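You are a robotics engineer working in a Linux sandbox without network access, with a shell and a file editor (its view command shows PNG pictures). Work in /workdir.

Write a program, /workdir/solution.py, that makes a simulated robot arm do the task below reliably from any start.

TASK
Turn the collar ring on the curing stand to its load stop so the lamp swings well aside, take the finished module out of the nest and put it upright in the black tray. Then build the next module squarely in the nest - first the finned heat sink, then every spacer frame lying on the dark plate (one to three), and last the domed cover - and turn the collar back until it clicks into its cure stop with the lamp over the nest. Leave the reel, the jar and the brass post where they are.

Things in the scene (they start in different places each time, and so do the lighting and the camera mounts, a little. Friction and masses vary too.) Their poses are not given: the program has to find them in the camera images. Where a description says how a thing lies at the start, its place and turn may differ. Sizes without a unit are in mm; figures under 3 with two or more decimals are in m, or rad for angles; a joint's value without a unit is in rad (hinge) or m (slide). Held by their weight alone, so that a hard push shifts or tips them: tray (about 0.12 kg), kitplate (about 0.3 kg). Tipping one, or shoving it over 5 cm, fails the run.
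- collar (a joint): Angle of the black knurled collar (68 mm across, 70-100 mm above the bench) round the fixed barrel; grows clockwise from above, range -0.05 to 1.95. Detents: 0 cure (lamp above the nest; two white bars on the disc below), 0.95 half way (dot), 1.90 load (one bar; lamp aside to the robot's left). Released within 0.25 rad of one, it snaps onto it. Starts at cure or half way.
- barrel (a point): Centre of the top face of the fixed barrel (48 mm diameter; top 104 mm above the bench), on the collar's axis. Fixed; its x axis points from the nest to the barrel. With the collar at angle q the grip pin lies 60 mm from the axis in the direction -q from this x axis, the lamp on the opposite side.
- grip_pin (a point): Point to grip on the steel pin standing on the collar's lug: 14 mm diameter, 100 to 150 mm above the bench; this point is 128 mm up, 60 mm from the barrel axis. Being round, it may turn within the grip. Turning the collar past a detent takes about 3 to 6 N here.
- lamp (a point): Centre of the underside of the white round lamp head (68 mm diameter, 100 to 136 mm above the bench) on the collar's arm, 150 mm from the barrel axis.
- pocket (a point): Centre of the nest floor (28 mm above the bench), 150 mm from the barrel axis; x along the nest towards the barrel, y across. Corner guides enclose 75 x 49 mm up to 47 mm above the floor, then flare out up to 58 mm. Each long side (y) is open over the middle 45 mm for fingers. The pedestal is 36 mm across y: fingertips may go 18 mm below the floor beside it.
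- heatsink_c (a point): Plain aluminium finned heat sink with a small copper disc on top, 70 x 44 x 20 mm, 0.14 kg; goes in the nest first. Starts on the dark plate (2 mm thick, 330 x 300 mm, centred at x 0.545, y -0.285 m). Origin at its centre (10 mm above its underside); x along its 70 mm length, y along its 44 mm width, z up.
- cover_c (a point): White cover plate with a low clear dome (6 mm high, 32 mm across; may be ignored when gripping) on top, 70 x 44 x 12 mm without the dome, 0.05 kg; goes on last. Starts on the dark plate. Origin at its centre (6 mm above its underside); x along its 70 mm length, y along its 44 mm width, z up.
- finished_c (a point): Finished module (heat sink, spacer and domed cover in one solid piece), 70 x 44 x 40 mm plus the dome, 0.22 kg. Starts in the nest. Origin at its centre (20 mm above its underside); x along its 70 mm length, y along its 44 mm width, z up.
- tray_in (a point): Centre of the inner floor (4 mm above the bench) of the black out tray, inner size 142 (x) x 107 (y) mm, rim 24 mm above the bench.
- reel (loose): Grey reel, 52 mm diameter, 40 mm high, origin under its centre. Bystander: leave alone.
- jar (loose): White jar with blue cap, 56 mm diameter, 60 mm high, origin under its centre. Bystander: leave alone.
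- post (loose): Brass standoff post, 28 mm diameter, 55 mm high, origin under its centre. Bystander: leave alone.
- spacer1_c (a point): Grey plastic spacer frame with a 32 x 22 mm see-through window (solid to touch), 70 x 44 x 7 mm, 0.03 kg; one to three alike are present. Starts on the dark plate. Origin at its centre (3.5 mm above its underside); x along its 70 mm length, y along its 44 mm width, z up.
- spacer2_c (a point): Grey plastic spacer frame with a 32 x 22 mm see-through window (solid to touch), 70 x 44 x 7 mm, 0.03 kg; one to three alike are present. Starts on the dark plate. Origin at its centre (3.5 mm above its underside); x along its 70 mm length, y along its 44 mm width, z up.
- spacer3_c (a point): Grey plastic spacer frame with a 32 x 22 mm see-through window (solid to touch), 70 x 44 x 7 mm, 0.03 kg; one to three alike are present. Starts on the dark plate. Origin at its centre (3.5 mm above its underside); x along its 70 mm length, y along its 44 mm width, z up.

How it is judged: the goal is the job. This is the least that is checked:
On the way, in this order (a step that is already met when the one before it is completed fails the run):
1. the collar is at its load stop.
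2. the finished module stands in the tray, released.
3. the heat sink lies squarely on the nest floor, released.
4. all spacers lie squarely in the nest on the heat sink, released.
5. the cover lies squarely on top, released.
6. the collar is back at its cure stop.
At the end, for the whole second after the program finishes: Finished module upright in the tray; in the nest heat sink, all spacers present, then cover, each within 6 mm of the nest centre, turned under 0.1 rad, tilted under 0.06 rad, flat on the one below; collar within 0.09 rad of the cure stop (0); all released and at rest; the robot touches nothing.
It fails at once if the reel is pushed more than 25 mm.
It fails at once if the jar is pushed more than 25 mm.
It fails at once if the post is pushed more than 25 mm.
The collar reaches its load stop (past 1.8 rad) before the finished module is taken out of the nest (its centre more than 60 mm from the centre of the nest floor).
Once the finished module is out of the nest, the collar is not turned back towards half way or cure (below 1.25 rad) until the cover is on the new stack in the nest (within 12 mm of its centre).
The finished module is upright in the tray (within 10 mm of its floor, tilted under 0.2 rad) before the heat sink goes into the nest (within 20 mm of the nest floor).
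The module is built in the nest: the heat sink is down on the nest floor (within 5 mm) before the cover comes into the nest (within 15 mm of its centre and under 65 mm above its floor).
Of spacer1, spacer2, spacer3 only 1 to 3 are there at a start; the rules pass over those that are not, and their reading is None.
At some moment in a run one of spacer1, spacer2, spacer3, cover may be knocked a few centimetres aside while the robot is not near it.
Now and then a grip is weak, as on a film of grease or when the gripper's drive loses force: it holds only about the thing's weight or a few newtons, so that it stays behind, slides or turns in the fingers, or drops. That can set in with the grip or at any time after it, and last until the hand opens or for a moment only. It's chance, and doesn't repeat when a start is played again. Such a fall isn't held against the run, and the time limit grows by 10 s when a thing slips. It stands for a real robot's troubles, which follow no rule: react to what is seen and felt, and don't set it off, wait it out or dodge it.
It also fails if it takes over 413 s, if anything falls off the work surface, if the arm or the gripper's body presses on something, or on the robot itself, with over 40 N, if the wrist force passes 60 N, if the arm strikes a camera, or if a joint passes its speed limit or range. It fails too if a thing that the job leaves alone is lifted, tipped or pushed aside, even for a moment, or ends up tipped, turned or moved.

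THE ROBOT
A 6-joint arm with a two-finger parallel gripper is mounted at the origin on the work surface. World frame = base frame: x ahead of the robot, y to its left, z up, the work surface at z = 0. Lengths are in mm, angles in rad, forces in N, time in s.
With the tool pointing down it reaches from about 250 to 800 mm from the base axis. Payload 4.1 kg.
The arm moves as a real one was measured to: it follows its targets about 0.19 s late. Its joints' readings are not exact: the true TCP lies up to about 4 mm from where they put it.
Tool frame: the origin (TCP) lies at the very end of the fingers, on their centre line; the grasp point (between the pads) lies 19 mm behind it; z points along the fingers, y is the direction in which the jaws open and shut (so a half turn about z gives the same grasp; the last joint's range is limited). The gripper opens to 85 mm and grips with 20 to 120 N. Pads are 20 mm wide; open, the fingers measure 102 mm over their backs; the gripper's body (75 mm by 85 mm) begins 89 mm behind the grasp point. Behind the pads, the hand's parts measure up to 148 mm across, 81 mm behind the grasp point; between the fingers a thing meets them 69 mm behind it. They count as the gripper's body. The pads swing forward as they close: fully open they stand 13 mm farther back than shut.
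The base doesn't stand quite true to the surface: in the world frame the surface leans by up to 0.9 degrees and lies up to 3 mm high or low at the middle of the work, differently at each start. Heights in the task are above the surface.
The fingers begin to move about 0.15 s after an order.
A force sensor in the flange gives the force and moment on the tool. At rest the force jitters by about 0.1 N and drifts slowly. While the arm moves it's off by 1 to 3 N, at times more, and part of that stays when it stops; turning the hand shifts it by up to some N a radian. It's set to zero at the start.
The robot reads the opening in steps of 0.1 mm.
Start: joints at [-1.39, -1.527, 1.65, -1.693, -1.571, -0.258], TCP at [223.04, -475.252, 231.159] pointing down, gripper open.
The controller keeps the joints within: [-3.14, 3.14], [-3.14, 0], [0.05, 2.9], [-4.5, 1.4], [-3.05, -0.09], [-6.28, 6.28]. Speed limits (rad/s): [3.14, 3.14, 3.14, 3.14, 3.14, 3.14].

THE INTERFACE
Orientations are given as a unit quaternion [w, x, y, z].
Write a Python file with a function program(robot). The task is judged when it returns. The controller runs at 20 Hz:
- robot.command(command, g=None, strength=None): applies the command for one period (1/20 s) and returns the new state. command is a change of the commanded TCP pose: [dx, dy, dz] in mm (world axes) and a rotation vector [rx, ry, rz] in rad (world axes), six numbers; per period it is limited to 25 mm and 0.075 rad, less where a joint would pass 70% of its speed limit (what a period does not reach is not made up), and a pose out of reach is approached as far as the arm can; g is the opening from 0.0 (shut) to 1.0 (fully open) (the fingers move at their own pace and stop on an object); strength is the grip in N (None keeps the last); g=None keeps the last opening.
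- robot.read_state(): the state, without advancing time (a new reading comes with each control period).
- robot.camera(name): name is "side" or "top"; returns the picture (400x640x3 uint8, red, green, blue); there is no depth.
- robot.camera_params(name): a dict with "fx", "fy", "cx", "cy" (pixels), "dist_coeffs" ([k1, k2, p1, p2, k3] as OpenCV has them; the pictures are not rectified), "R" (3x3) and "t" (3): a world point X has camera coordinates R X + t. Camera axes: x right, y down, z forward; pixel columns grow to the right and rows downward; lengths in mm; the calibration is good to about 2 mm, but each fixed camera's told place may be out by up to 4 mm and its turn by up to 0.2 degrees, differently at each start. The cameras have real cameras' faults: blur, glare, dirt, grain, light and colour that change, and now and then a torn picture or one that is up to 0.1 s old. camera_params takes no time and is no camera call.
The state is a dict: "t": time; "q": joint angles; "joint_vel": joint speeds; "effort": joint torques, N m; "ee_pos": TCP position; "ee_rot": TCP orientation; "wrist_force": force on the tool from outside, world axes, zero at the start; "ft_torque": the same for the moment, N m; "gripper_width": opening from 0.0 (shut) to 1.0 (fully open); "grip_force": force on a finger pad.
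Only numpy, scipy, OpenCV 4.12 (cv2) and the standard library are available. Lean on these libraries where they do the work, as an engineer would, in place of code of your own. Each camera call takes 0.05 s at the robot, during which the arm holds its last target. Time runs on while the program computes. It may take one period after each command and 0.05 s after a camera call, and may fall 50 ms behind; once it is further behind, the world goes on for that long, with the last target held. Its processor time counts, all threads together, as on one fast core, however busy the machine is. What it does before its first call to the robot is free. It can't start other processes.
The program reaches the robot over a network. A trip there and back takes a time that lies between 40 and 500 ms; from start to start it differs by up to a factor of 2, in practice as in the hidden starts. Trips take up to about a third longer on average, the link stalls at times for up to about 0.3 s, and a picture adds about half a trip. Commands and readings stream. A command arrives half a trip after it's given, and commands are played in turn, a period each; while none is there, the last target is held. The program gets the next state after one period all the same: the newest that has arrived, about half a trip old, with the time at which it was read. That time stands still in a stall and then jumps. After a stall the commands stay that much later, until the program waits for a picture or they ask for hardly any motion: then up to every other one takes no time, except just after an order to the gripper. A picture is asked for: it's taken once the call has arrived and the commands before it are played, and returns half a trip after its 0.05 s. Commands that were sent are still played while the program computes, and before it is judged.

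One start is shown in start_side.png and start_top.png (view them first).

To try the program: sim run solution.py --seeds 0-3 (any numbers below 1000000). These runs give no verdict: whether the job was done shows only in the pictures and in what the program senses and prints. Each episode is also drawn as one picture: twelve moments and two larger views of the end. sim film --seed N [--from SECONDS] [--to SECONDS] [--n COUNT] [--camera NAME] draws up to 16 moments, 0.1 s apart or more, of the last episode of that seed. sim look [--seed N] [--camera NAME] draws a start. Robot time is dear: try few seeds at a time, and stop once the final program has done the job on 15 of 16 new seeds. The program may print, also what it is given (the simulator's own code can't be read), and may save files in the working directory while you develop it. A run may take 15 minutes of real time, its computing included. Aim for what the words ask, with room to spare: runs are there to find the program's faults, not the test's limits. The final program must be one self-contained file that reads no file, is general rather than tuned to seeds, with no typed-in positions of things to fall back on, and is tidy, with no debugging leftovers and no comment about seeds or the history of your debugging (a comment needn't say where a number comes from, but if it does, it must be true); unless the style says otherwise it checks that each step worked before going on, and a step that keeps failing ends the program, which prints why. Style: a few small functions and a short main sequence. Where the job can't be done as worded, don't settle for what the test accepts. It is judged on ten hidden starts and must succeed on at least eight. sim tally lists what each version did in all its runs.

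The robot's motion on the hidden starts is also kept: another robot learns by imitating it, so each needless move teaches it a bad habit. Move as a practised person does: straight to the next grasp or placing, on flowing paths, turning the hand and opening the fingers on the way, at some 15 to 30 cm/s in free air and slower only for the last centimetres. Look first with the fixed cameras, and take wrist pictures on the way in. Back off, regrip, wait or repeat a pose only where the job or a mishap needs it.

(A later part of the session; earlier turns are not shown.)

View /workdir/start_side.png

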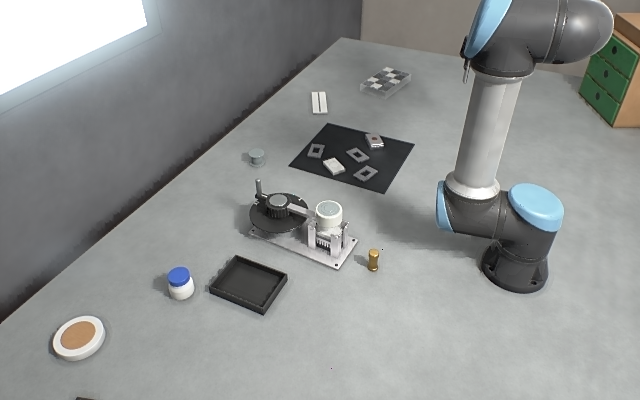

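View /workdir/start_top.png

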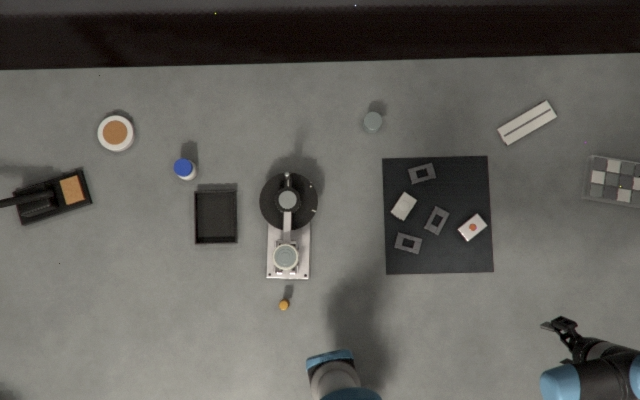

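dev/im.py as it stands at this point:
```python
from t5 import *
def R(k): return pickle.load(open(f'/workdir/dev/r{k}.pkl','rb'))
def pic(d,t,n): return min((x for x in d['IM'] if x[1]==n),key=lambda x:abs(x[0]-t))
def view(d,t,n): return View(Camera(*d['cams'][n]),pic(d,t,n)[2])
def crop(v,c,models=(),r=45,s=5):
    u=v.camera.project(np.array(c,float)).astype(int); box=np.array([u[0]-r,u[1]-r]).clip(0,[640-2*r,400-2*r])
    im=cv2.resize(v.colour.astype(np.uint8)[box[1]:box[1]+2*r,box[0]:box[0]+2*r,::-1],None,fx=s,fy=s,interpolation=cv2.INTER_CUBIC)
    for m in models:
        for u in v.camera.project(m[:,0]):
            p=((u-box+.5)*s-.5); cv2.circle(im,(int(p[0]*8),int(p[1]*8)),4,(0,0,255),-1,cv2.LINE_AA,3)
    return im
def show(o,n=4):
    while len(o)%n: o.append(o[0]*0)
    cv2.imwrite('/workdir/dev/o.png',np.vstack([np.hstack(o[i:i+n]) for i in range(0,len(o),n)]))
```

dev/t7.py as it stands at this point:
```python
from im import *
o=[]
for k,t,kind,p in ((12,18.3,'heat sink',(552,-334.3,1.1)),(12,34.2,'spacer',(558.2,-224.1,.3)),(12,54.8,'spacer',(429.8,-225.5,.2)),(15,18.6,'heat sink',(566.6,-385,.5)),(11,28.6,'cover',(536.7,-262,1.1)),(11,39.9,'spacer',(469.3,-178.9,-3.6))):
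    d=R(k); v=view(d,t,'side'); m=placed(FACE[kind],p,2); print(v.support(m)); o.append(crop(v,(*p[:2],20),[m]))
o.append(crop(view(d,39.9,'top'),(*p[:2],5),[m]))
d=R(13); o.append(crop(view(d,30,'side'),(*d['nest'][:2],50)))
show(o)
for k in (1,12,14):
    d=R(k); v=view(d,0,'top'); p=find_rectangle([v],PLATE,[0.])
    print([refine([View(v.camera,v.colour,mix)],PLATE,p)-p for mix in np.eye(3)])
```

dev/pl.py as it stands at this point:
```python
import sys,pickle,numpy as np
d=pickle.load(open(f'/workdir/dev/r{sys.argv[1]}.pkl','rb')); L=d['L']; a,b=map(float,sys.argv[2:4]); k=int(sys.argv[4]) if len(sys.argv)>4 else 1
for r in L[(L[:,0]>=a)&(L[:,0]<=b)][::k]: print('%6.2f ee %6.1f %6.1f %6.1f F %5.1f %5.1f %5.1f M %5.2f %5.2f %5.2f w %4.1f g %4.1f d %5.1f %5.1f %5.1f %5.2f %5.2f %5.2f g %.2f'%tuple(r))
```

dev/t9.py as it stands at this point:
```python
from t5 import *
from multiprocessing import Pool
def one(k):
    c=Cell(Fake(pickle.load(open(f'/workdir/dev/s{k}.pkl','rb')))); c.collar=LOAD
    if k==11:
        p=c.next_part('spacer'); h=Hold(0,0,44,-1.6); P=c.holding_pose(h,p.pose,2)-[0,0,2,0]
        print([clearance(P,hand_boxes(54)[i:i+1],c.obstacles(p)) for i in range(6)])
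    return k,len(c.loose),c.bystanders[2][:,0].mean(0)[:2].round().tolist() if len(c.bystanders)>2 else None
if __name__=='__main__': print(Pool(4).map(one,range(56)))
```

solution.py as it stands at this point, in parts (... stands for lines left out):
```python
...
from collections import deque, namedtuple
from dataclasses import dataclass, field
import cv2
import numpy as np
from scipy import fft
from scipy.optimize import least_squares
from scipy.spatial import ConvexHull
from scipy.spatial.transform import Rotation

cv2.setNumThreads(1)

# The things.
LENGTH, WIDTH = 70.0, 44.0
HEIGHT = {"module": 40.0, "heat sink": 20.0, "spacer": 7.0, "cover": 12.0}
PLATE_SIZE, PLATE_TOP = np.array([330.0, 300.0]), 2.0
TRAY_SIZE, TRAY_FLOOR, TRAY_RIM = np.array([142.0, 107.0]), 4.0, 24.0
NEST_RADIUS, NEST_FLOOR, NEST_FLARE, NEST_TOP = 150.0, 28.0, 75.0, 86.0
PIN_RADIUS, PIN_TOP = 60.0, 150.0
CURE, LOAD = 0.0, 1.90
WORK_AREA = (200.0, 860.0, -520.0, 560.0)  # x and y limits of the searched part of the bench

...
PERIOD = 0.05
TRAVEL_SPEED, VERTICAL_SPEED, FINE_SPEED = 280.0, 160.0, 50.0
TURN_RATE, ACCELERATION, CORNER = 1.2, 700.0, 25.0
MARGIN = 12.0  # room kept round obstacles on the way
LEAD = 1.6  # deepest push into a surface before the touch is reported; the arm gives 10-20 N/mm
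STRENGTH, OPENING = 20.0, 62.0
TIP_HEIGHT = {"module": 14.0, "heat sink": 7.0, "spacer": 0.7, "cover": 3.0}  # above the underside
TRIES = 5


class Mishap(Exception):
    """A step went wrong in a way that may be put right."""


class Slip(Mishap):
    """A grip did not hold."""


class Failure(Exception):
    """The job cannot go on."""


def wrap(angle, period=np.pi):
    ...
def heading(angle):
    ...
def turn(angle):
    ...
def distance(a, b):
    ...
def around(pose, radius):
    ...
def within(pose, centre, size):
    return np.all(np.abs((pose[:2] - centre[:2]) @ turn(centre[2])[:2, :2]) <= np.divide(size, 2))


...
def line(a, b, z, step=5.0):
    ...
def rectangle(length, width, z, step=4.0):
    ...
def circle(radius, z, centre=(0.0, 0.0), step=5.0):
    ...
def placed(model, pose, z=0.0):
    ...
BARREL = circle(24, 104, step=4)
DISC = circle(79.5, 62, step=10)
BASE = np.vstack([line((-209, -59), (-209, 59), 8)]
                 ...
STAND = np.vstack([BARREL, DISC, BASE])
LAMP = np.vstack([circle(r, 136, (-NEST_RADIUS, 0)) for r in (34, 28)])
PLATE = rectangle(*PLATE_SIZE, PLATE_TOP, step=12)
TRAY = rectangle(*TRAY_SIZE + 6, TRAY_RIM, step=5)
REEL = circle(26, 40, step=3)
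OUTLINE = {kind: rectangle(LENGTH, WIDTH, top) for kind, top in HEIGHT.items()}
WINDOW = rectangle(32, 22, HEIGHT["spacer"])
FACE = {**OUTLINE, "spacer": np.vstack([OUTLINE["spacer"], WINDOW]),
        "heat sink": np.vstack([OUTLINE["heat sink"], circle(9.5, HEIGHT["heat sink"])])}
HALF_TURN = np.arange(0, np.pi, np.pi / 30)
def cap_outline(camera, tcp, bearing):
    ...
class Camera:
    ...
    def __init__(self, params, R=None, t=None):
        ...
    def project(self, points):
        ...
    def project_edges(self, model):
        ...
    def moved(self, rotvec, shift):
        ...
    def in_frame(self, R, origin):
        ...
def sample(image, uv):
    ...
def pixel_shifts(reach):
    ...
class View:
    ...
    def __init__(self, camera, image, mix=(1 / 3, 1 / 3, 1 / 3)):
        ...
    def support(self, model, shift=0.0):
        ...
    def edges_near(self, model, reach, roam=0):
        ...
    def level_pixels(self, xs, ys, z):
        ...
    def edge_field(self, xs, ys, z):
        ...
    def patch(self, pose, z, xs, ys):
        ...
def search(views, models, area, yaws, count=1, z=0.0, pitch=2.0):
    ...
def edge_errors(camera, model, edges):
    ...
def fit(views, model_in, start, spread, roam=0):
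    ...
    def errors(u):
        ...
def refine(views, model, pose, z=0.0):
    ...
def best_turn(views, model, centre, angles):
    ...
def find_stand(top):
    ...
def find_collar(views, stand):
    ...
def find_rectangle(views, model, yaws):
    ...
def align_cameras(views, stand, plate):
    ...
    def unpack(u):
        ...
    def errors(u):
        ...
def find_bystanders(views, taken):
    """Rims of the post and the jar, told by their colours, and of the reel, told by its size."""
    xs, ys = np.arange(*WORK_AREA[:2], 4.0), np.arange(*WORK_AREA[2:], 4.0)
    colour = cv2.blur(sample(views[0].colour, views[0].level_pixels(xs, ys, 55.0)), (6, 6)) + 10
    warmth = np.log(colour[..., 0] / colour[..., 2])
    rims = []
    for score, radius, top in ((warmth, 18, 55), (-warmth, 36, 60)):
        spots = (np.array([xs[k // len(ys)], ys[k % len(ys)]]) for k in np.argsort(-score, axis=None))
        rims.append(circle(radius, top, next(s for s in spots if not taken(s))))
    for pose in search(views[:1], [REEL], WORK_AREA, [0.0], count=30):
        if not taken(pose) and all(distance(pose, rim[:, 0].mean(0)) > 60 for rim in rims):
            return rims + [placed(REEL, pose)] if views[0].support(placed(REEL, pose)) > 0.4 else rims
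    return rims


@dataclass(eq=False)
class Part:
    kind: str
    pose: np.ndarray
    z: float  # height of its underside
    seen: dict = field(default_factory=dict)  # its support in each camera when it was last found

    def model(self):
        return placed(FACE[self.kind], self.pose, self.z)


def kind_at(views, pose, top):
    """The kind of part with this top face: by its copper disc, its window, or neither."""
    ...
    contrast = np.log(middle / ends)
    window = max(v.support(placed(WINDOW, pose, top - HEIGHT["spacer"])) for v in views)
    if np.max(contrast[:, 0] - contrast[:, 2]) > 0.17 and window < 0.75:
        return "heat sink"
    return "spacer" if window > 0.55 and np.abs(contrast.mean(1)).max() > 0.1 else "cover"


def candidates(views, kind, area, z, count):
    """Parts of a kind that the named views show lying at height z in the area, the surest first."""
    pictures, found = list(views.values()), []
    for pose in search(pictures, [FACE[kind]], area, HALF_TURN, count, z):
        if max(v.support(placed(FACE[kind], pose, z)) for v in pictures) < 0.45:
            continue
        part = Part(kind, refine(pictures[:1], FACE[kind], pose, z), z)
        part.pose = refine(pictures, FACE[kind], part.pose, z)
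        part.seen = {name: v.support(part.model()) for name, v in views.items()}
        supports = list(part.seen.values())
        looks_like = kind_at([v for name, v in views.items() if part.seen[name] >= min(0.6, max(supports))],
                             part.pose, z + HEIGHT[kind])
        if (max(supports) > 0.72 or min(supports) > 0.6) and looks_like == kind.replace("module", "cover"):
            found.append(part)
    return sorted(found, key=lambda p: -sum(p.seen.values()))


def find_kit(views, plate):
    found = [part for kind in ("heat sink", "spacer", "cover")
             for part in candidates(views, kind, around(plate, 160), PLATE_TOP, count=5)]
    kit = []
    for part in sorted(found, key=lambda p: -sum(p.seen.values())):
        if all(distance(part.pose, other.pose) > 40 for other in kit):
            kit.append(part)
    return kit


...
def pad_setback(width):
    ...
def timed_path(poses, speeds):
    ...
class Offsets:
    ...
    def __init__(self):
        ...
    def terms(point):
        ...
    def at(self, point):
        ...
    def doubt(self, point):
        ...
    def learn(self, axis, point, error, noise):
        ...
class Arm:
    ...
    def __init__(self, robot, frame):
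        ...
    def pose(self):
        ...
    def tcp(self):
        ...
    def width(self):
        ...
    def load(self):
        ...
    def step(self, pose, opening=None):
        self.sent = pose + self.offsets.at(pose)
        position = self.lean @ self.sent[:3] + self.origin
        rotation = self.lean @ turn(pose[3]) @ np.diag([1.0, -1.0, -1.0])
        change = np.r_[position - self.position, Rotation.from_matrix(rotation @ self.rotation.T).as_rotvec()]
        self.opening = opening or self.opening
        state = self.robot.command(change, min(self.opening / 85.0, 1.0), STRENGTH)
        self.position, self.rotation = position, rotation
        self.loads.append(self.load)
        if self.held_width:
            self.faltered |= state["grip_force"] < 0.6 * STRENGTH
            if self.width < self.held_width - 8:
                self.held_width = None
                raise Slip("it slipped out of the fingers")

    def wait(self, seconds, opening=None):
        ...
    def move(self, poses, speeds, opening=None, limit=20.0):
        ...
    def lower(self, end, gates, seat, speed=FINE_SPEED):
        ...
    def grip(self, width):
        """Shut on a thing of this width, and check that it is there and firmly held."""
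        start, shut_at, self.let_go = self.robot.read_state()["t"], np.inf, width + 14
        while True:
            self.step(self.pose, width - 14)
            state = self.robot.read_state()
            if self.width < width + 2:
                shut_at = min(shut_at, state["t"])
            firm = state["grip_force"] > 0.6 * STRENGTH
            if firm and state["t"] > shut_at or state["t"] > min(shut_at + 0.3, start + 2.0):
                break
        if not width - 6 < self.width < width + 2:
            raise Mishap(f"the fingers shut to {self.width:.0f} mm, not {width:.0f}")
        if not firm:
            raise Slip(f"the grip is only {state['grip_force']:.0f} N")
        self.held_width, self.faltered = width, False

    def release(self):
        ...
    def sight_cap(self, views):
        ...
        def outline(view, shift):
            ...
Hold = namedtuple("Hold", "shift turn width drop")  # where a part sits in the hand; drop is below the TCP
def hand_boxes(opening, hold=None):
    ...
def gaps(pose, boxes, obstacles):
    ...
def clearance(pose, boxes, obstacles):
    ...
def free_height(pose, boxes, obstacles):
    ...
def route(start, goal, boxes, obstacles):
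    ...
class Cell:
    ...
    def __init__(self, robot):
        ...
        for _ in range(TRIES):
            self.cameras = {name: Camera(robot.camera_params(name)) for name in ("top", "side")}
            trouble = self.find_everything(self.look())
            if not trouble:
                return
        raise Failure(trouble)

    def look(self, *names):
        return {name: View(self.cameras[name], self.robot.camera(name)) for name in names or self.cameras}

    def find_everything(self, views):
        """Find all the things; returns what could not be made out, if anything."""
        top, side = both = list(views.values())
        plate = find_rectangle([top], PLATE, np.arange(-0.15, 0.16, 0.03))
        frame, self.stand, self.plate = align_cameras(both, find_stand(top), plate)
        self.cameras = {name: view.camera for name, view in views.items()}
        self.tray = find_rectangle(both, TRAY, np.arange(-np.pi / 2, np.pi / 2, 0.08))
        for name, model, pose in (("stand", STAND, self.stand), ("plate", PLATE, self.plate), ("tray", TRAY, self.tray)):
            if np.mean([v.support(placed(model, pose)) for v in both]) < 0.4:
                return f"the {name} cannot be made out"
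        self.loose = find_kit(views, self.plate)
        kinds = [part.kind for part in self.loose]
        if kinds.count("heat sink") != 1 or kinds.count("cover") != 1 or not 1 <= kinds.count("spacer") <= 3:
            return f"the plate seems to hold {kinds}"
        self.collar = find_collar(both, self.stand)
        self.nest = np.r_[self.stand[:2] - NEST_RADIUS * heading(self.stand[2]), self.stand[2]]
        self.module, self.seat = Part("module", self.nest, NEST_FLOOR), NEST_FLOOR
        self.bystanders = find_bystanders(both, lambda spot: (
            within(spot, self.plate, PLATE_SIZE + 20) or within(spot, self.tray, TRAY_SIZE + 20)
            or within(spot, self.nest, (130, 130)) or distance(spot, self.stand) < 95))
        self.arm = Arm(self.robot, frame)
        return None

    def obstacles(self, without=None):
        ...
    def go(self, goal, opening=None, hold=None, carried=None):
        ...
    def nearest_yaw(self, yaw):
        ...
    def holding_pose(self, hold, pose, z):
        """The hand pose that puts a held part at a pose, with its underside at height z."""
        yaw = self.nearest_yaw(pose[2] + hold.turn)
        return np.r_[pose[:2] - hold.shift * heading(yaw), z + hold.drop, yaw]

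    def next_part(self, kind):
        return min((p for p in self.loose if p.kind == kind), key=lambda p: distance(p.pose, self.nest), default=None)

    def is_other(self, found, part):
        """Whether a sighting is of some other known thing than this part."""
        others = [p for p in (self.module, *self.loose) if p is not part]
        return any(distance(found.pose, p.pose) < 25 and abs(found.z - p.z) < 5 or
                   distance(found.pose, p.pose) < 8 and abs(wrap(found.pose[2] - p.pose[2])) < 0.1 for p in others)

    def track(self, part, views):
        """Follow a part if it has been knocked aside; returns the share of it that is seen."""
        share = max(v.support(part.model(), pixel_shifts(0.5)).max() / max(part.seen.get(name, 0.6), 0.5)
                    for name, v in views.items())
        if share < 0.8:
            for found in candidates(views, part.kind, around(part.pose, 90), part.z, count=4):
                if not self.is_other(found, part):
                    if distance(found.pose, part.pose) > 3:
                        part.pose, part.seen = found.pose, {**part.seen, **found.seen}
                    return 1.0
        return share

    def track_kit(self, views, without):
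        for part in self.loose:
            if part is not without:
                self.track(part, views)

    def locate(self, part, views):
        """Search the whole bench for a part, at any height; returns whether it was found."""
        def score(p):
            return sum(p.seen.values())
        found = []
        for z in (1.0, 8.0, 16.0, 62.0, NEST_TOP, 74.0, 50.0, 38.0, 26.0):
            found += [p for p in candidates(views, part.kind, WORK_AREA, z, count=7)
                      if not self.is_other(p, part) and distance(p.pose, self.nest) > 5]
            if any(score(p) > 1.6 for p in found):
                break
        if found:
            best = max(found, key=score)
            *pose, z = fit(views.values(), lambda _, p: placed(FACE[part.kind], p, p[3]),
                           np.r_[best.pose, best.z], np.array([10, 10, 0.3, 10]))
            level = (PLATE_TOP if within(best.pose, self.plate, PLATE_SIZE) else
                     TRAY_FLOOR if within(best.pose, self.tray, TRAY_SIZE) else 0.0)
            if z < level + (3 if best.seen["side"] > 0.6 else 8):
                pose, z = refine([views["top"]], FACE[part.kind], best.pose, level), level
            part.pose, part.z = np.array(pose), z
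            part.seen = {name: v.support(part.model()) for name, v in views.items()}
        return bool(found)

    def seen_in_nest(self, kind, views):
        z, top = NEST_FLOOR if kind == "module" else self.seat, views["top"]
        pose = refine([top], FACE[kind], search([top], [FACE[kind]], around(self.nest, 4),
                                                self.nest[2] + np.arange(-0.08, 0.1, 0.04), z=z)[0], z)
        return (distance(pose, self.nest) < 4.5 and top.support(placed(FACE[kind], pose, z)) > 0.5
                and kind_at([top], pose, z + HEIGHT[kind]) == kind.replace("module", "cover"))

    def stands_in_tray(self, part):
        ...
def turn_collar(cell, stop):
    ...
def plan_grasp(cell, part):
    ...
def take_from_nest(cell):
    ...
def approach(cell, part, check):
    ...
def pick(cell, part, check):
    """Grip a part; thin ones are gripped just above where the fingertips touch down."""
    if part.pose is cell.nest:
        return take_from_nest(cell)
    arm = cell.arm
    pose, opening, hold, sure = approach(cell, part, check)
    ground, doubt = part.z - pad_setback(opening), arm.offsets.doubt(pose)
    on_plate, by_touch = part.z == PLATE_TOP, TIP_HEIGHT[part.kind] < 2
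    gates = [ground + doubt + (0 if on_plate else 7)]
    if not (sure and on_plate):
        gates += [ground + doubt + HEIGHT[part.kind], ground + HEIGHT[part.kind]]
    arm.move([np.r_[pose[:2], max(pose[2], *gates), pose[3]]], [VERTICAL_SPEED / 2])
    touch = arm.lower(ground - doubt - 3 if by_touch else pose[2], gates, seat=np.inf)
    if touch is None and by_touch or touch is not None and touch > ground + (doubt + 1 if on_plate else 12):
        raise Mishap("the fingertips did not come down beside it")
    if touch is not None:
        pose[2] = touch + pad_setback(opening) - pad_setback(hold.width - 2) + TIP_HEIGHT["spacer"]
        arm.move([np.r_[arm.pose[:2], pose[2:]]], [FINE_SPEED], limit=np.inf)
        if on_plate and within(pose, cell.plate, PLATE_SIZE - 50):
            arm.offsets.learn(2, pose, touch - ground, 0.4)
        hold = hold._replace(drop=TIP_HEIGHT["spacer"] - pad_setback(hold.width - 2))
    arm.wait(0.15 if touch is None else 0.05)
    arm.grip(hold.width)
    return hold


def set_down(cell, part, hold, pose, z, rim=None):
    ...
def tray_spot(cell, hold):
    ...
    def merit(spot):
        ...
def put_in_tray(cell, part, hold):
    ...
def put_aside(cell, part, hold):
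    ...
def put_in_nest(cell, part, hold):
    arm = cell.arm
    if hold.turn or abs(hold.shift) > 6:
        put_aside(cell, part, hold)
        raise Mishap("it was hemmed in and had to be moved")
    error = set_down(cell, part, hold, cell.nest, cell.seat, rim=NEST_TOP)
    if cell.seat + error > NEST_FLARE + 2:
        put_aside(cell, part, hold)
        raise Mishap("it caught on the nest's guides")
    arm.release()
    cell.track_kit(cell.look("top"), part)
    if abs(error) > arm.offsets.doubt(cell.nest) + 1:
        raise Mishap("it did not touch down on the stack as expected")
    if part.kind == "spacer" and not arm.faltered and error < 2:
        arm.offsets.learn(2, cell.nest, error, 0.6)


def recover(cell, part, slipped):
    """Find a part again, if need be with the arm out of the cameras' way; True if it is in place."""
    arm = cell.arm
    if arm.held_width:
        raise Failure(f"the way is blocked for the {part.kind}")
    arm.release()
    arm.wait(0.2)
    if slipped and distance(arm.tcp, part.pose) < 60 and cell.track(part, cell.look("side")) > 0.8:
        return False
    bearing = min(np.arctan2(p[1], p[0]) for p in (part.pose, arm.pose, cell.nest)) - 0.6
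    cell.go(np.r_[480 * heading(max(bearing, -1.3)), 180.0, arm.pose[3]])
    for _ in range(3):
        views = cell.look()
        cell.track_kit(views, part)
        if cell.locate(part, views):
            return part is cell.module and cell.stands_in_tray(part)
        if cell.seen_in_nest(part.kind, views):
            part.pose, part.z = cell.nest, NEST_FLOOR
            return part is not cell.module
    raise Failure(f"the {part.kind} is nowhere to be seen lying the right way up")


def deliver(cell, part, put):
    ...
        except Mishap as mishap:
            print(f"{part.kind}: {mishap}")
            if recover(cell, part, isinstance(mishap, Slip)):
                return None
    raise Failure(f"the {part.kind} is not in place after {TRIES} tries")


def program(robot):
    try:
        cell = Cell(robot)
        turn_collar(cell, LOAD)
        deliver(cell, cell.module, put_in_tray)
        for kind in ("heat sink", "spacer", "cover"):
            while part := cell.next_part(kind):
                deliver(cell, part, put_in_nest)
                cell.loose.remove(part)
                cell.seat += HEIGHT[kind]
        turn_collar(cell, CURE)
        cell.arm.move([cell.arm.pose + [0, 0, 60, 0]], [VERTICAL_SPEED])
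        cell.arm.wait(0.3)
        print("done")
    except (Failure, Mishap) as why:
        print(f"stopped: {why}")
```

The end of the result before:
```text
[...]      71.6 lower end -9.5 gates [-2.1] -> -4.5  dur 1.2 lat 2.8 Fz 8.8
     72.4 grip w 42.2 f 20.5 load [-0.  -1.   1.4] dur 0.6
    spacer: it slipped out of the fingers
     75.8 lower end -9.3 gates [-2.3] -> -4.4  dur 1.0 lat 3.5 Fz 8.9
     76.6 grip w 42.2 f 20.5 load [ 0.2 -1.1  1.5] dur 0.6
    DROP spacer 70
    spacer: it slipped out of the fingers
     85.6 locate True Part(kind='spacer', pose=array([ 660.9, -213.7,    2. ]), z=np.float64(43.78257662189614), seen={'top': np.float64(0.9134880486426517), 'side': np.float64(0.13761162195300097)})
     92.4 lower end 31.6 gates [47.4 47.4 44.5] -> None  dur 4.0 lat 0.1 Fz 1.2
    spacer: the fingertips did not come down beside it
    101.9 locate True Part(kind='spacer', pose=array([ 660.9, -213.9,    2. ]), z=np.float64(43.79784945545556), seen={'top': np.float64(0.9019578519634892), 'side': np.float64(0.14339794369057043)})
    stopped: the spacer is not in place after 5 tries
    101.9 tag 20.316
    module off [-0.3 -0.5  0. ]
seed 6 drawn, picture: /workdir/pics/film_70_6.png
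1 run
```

```bash
cd /workdir/dev; cat > t7.py <<'E'
from im import *
d=R(6); o=[]
for t in (35,56,81):
  for n in ('top','side'): o.append(crop(view(d,t,n),(*d['nest'][:2]+[20,-90],20),r=60,s=4))
show(o,2)
print([(round(x[0],1),x[1]) for x in d['IM']])
E
python3 t7.py; python3 pl.py 6 72.2 74 2
```

View /workdir/dev/o.png

```text
[(0.2, 'top'), (0.5, 'side'), (6.0, 'top'), (6.3, 'side'), (14.4, 'top'), (14.6, 'side'), (23.6, 'top'), (27.2, 'side'), (27.5, 'top'), (34.1, 'top'), (34.4, 'side'), (47.2, 'top'), (49.8, 'side'), (56.6, 'top'), (56.9, 'side'), (67.0, 'top'), (67.3, 'side'), (73.5, 'side'), (81.3, 'top'), (81.6, 'side'), (95.3, 'top'), (95.6, 'side'), (102.2, 'top'), (102.5, 'side')]
 72.25 ee  440.2 -214.6    4.4 F  -3.2  -6.1  -0.1 M -0.17  0.06 -0.24 w 54.8 g  0.0 d   0.0   0.0  -0.0  0.00  0.00  0.00 g 0.35
 72.33 ee  440.2 -214.5    4.7 F  -6.6  -2.2  21.8 M  1.05  1.33 -0.30 w 42.6 g 15.2 d   0.0   0.0  -0.0  0.00  0.00  0.00 g 0.35
 72.44 ee  440.4 -214.7    4.9 F  -2.4  -6.6   1.4 M -0.27 -0.03 -0.24 w 42.2 g 20.5 d   0.0   0.0   0.9  0.00  0.00  0.00 g 0.35
 72.55 ee  440.4 -214.6    4.9 F  -2.7  -6.6   1.1 M -0.28  0.01 -0.24 w 42.2 g 20.5 d   0.0  -0.0   4.4  0.00  0.00  0.00 g 0.35
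 72.64 ee  440.2 -214.5    4.8 F  -3.0  -6.1   0.1 M -0.20  0.05 -0.24 w 43.7 g  1.6 d   0.1   1.0   7.3  0.00 -0.00  0.00 g 0.35
 72.75 ee  440.2 -214.4    5.5 F  -2.9  -5.4  -1.0 M -0.18  0.08 -0.24 w 43.7 g  1.4 d   0.3   5.2   4.3  0.00 -0.00  0.02 g 0.35
 72.83 ee  440.1 -214.4    8.5 F  -2.9  -5.7  -0.8 M -0.16  0.04 -0.22 w 43.7 g  1.0 d   0.5   8.7   3.2  0.00 -0.00  0.04 g 0.35
 72.93 ee  440.3 -213.9   16.7 F  -4.0  -6.0  -0.7 M -0.23  0.11 -0.23 w 35.0 g  0.0 d   0.6  11.8   4.4  0.00 -0.00  0.05 g 0.35
 73.05 ee  440.9 -208.9   28.3 F  -2.2  -7.0  -0.8 M -0.30  0.06 -0.25 w 29.9 g  0.0 d   0.0   0.0  -0.0  0.00  0.00  0.00 g 0.68
 73.10 ee  441.2 -204.2   32.6 F  -1.3  -7.2  -0.4 M -0.32  0.09 -0.25 w 29.9 g  0.0 d   0.0   0.0  -0.0  0.00  0.00  0.00 g 0.68
 73.57 ee  443.1 -167.9   50.2 F  -2.4  -6.2  -0.3 M -0.19  0.05 -0.23 w 58.0 g  0.0 d  -0.0  -0.8  -0.0 -0.00  0.00 -0.00 g 0.68
 73.64 ee  443.1 -167.5   50.3 F  -2.3  -6.4  -0.2 M -0.19  0.05 -0.24 w 58.0 g  0.0 d  -0.2  -3.9  -0.1 -0.00  0.00 -0.02 g 0.68
 73.77 ee  443.1 -167.3   50.4 F  -2.1  -6.6   0.1 M -0.19  0.04 -0.24 w 58.0 g  0.0 d  -0.4  -7.1  -0.1 -0.00  0.00 -0.03 g 0.68
 73.87 ee  443.0 -168.3   50.4 F  -2.2  -6.3   0.7 M -0.17  0.05 -0.23 w 58.0 g  0.0 d  -0.4  -7.1  -0.1 -0.00  0.00 -0.03 g 0.73
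 73.97 ee  442.9 -171.8   50.4 F  -3.0  -5.2  -0.1 M -0.09  0.07 -0.20 w 58.0 g  0.0 d  -0.2  -3.9  -0.1 -0.00  0.00 -0.02 g 0.73
```

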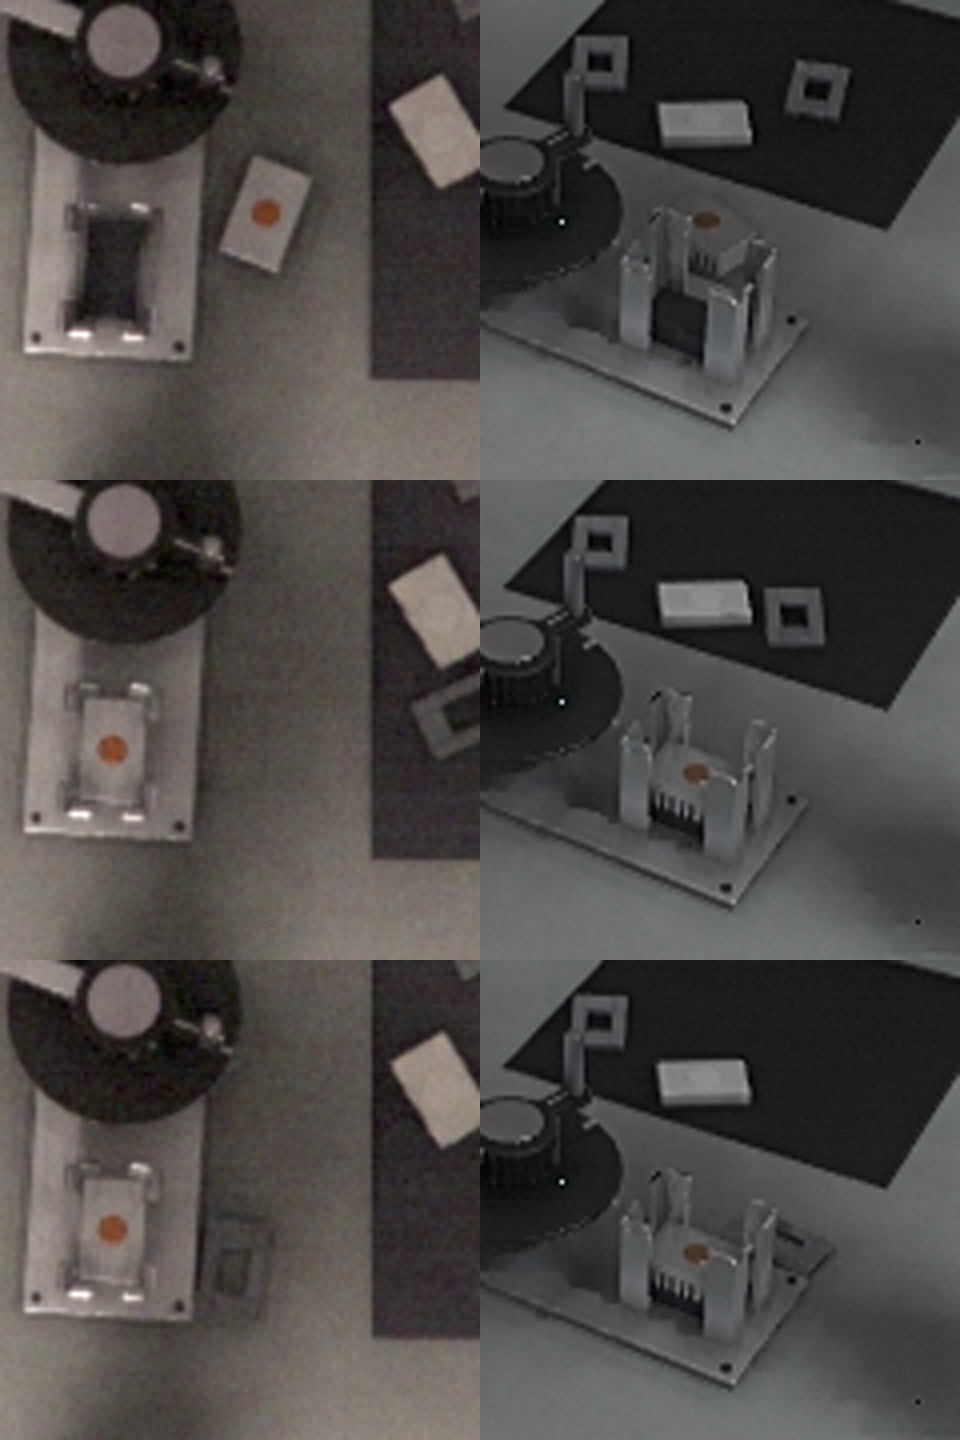

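```bash
cd /workdir; python3 - <<'E'
s=open('solution.py').read()
def rep(a,b):
    global s
    assert s.count(a)==1,(s.count(a),a); s=s.replace(a,b)
def between(a,b,new):
    global s
    i=s.index(a); j=s.index(b,i); s=s[:i]+new+s[j:]
between("    for pose in search(views[:1], [REEL]","@dataclass",'''    def support(reel):
        return min(v.support(reel, pixel_shifts(1)).max() for v in views)
    reels = [placed(REEL, pose) for pose in search(views[:1], [REEL], WORK_AREA, [0.0], count=20)
             if not taken(pose) and all(distance(pose, rim[:, 0].mean(0)) > 60 for rim in rims)]
    return rims + [reel for reel in sorted(reels, key=support)[-1:] if support(reel) > 0.3]


''')
between("def candidates(","def find_kit",'''def sightings(views, kind, area, z, count):
    """Places in the area where the named views may show a part at height z, the likeliest first."""
    pictures, found = list(views.values()), []
    for pose in search(pictures, [FACE[kind]], area, HALF_TURN, count, z):
        if max(v.support(placed(FACE[kind], pose, z)) for v in pictures) > 0.3:
            part = Part(kind, refine(pictures, FACE[kind], pose, z), z)
            part.seen = {name: v.support(part.model()) for name, v in views.items()}
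            found.append(part)
    return sorted(found, key=Part.evidence, reverse=True)


def is_clear(part, views):
    """Whether a sighting is beyond doubt, and looks like its kind."""
    best = max(part.seen.values())
    good = [v for name, v in views.items() if part.seen[name] >= min(0.6, best)]
    return ((best > 0.72 or part.evidence() > 1.15)
            and kind_at(good, part.pose, part.z + HEIGHT[part.kind]) == LOOKS_LIKE[part.kind])


''')
rep('''        return placed(FACE[self.kind], self.pose, self.z)
''','''        return placed(FACE[self.kind], self.pose, self.z)

    def evidence(self):
        return sum(self.seen.values())
''')
rep('PLATE_SIZE, PLATE_TOP =','LOOKS_LIKE = {"module": "cover", "heat sink": "heat sink", "spacer": "spacer", "cover": "cover"}\nPLATE_SIZE, PLATE_TOP =')
rep("for part in candidates(views, kind, around(plate, 160), PLATE_TOP, count=5)]","for part in sightings(views, kind, around(plate, 160), PLATE_TOP, count=5) if is_clear(part, views)]")
rep("sorted(found, key=lambda p: -sum(p.seen.values())):","sorted(found, key=Part.evidence, reverse=True):")
rep('''candidates(views, part.kind, around(part.pose, 90), part.z, count=4):
                if not self.is_other(found, part):''','''sightings(views, part.kind, around(part.pose, 90), part.z, count=4):
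                if is_clear(found, views) and not self.is_other(found, part):''')
rep('== kind.replace("module", "cover"))','== LOOKS_LIKE[kind])')
between("    def is_other(","    def track(",'''    def is_other(self, found, part):
        """Whether a sighting is, as seen from above, some other known thing than this part."""
        def pixel(p):
            return self.cameras["top"].project(np.r_[p.pose[:2], p.z + HEIGHT[p.kind]])
        return any(distance(found.pose, p.pose) < 30 and found.z < p.z + HEIGHT[p.kind] / 2
                   or distance(pixel(found), pixel(p)) < 4 and abs(wrap(found.pose[2] - p.pose[2])) < 0.15
                   for p in (self.module, *self.loose) if p is not part)

''')
between("    def locate(","    def seen_in_nest",'''    def floor_under(self, pose):
        return (PLATE_TOP if within(pose, self.plate, PLATE_SIZE) else
                TRAY_FLOOR if within(pose, self.tray, TRAY_SIZE) else 0.0)

    def could_be(self, found, part, views):
        """Whether a sighting may be the lost part: borne by something, and clear or at least new."""
        below = [top for *spot, top in self.obstacles(part) if within(spot, found.pose, (LENGTH, WIDTH))]
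        if (found.z > max(below, default=0) + 5 or self.is_other(found, part)
                or distance(found.pose, self.nest) < 12 and found.z < NEST_FLARE or distance(found.pose, self.nest) < 5):
            return False
        news = found.seen["top"] - self.first_top.support(found.model(), pixel_shifts(0.5)).max()
        return is_clear(found, views) or part.kind == "spacer" and news > 0.3 and found.seen["top"] > 0.4

    def locate(self, part, views, area):
        """Search an area for a lost part, which may lie on other things; returns whether it was found."""
        found = []
        for z in (1.0, 8.0, 16.0, 24.0, 50.0, 62.0, 74.0, NEST_TOP):
            for p in sightings({"top": views["top"]}, part.kind, area, z, count=10):
                p.seen["side"] = views["side"].support(p.model(), pixel_shifts(1)).max()
                if self.could_be(p, part, views):
                    found.append(p)
            if any(p.evidence() > 1.7 for p in found):
                break
        if not found:
            return False
        best = max(found, key=lambda p: p.seen["top"] + max(p.seen["side"], 0.5) - p.z / 500)
        z, floor = best.z, self.floor_under(best.pose)
        if best.seen["side"] > 0.6:
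            z = fit(views.values(), lambda _, p: placed(FACE[part.kind], p, p[3]),
                    np.r_[best.pose, z], np.array([10, 10, 0.3, 10]))[3]
        part.z = floor if z < floor + 4.5 else z
        part.pose = refine([views["top"]], FACE[part.kind], best.pose, part.z)
        part.seen = {name: v.support(part.model()) for name, v in views.items()}
        return True

''')
rep("np.abs((pose[:2] - centre[:2])","np.abs(np.subtract(pose[:2], centre[:2])")
rep('''    def look(self, *names):
        return {name: View(self.cameras[name], self.robot.camera(name)) for name in names or self.cameras}
''','''    def look(self, *names, frames=1):
        """Views from the named cameras, or both; several frames are averaged against the grain."""
        return {name: View(self.cameras[name], np.mean([self.robot.camera(name) for _ in range(frames)], 0))
                for name in names or self.cameras}
''')
rep("        top, side = both = list(views.values())\n","        top, both = views[\"top\"], list(views.values())\n        self.first_top = top\n")
rep('''class Slip(Mishap):
    """A grip did not hold."""''','''class LetGo(Mishap):
    """A part has left the hand and needs a new grip."""''')
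s=s.replace("raise Slip(","raise LetGo(")
rep('raise Mishap("it was hemmed in','raise LetGo("it was hemmed in')
rep('raise Mishap("it caught on','raise LetGo("it caught on')
rep("    arm.wait(0.15 if touch is None else 0.05)\n","    arm.wait(0.15)\n")
between("def recover(","def program(",'''def find_again(cell, part):
    """Swing the arm out of the cameras' way and look for a part; returns whether it is in place."""
    arm, lost_at = cell.arm, cell.arm.tcp
    into_nest = distance(lost_at, cell.nest) < 8 and lost_at[2] < NEST_TOP
    bearing = min(np.arctan2(p[1], p[0]) for p in (part.pose, lost_at, cell.nest)) - 0.6
    cell.go(np.r_[480 * heading(max(bearing, -1.3)), 180.0, arm.pose[3]])
    for area, frames in ((around(lost_at, 180), 1), (around(lost_at, 180), 4), (WORK_AREA, 4)):
        views = cell.look(frames=frames)
        cell.track_kit(views, part)
        in_nest = cell.seen_in_nest(part.kind, views)
        if not (in_nest and into_nest) and cell.locate(part, views, area):
            return part is cell.module and cell.stands_in_tray(part)
        if in_nest and (into_nest or frames > 1):
            part.pose, part.z = cell.nest, NEST_FLOOR
            return part is not cell.module
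    raise Failure(f"the {part.kind} is nowhere to be seen lying the right way up")


def deliver(cell, part, put):
    """Take a part to its place, finding and gripping it again if that goes wrong."""
    arm, just_found = cell.arm, False
    for _ in range(TRIES):
        try:
            return put(cell, part, pick(cell, part, check=not just_found))
        except Mishap as mishap:
            print(f"{part.kind}: {mishap}")
            close_by = isinstance(mishap, LetGo) and distance(arm.tcp, part.pose) < 60 and arm.tcp[2] < part.z + 70
        arm.release()
        arm.wait(0.2)
        just_found = not close_by
        if just_found and find_again(cell, part):
            return None
    raise Failure(f"the {part.kind} is not in place after {TRIES} tries")


''')
rep("TRIES = 5","TRIES = 7")
open('solution.py','w').write(s)
E
cd dev; OMP_NUM_THREADS=1 python3 t9.py; cat > t10.py <<'E'
from im import *
import solution
def cell_of(d):
    f=Fake({'top':d['IM'][0][2],'side':d['IM'][1][2],'top_p':d['P']['top'],'side_p':d['P']['side']}); return Cell(f),f
if __name__=='__main__':
    d=R(6); c,f=cell_of(d); c.collar=LOAD; c.loose=[p for p in c.loose if p.kind!='heat sink']; c.module.pose=c.tray; c.module.z=4; c.seat=48
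    p=c.next_part('spacer')
    for ts in ([81.3],[81.3,95.3,102.2]):
        V={n:View(c.cameras[n],np.mean([pic(d,t,n)[2] for t in ts],0)) for n in ('top','side')}
        c.track_kit(V,p); t=time.time(); print(c.locate(p,V,around(c.nest,180)),p,time.time()-t,c.seen_in_nest('spacer',V),plan_grasp(c,p))
E
python3 t10.py
```

```text
[np.float64(22.45538860509514), np.float64(28.767268943246975), np.float64(20.767268943246975), np.float64(7.767268943246975), np.float64(3.147221160224902), np.float64(32.1472211602249)]
False Part(kind='spacer', pose=array([ 492.43, -269.08,    1.82]), z=2.0, seen={'top': np.float64(0.9130222855565738), 'side': np.float64(0.9153210354586138)}) 2.0463454723358154 False (array([ 492.43, -269.08,    0.41,   -1.32]), 62.0, Hold(shift=0, turn=0.0, width=44.0, drop=np.float64(-1.5916825336402767)), np.float64(32.18520854386031))
True Part(kind='spacer', pose=array([426.53, -36.37,   3.  ]), z=0.0, seen={'top': np.float64(0.4973191214539474), 'side': np.float64(0.06929875299850655)}) 2.42317271232605 False (array([426.53, -36.37,  -7.23,  -1.71]), 82.0, Hold(shift=0, turn=1.5707963267948966, width=70.0, drop=np.float64(-7.228623414458812)), np.float64(9.956212350957315))
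multiprocessing.pool.RemoteTraceback: 
"""
Traceback (most recent call last):
  File "/workdir/dev/t9.py", line 4, in one
    c=Cell(Fake(pickle.load(open(f'/workdir/dev/s{k}.pkl','rb')))); c.collar=LOAD
  File "/workdir/solution.py", line 660, in __init__
    raise Failure(trouble)
solution.Failure: the plate seems to hold ['cover', 'heat sink', 'spacer', 'spacer', 'cover']
"""

The above exception was the direct cause of the following exception:

Traceback (most recent call last):
  File "/workdir/dev/t9.py", line 9, in <module>
    if __name__=='__main__': print(Pool(4).map(one,range(56)))
                                   ~~~~~~~~~~~^^^^^^^^^^^^^^^
solution.Failure: the plate seems to hold ['cover', 'heat sink', 'spacer', 'spacer', 'cover']
```

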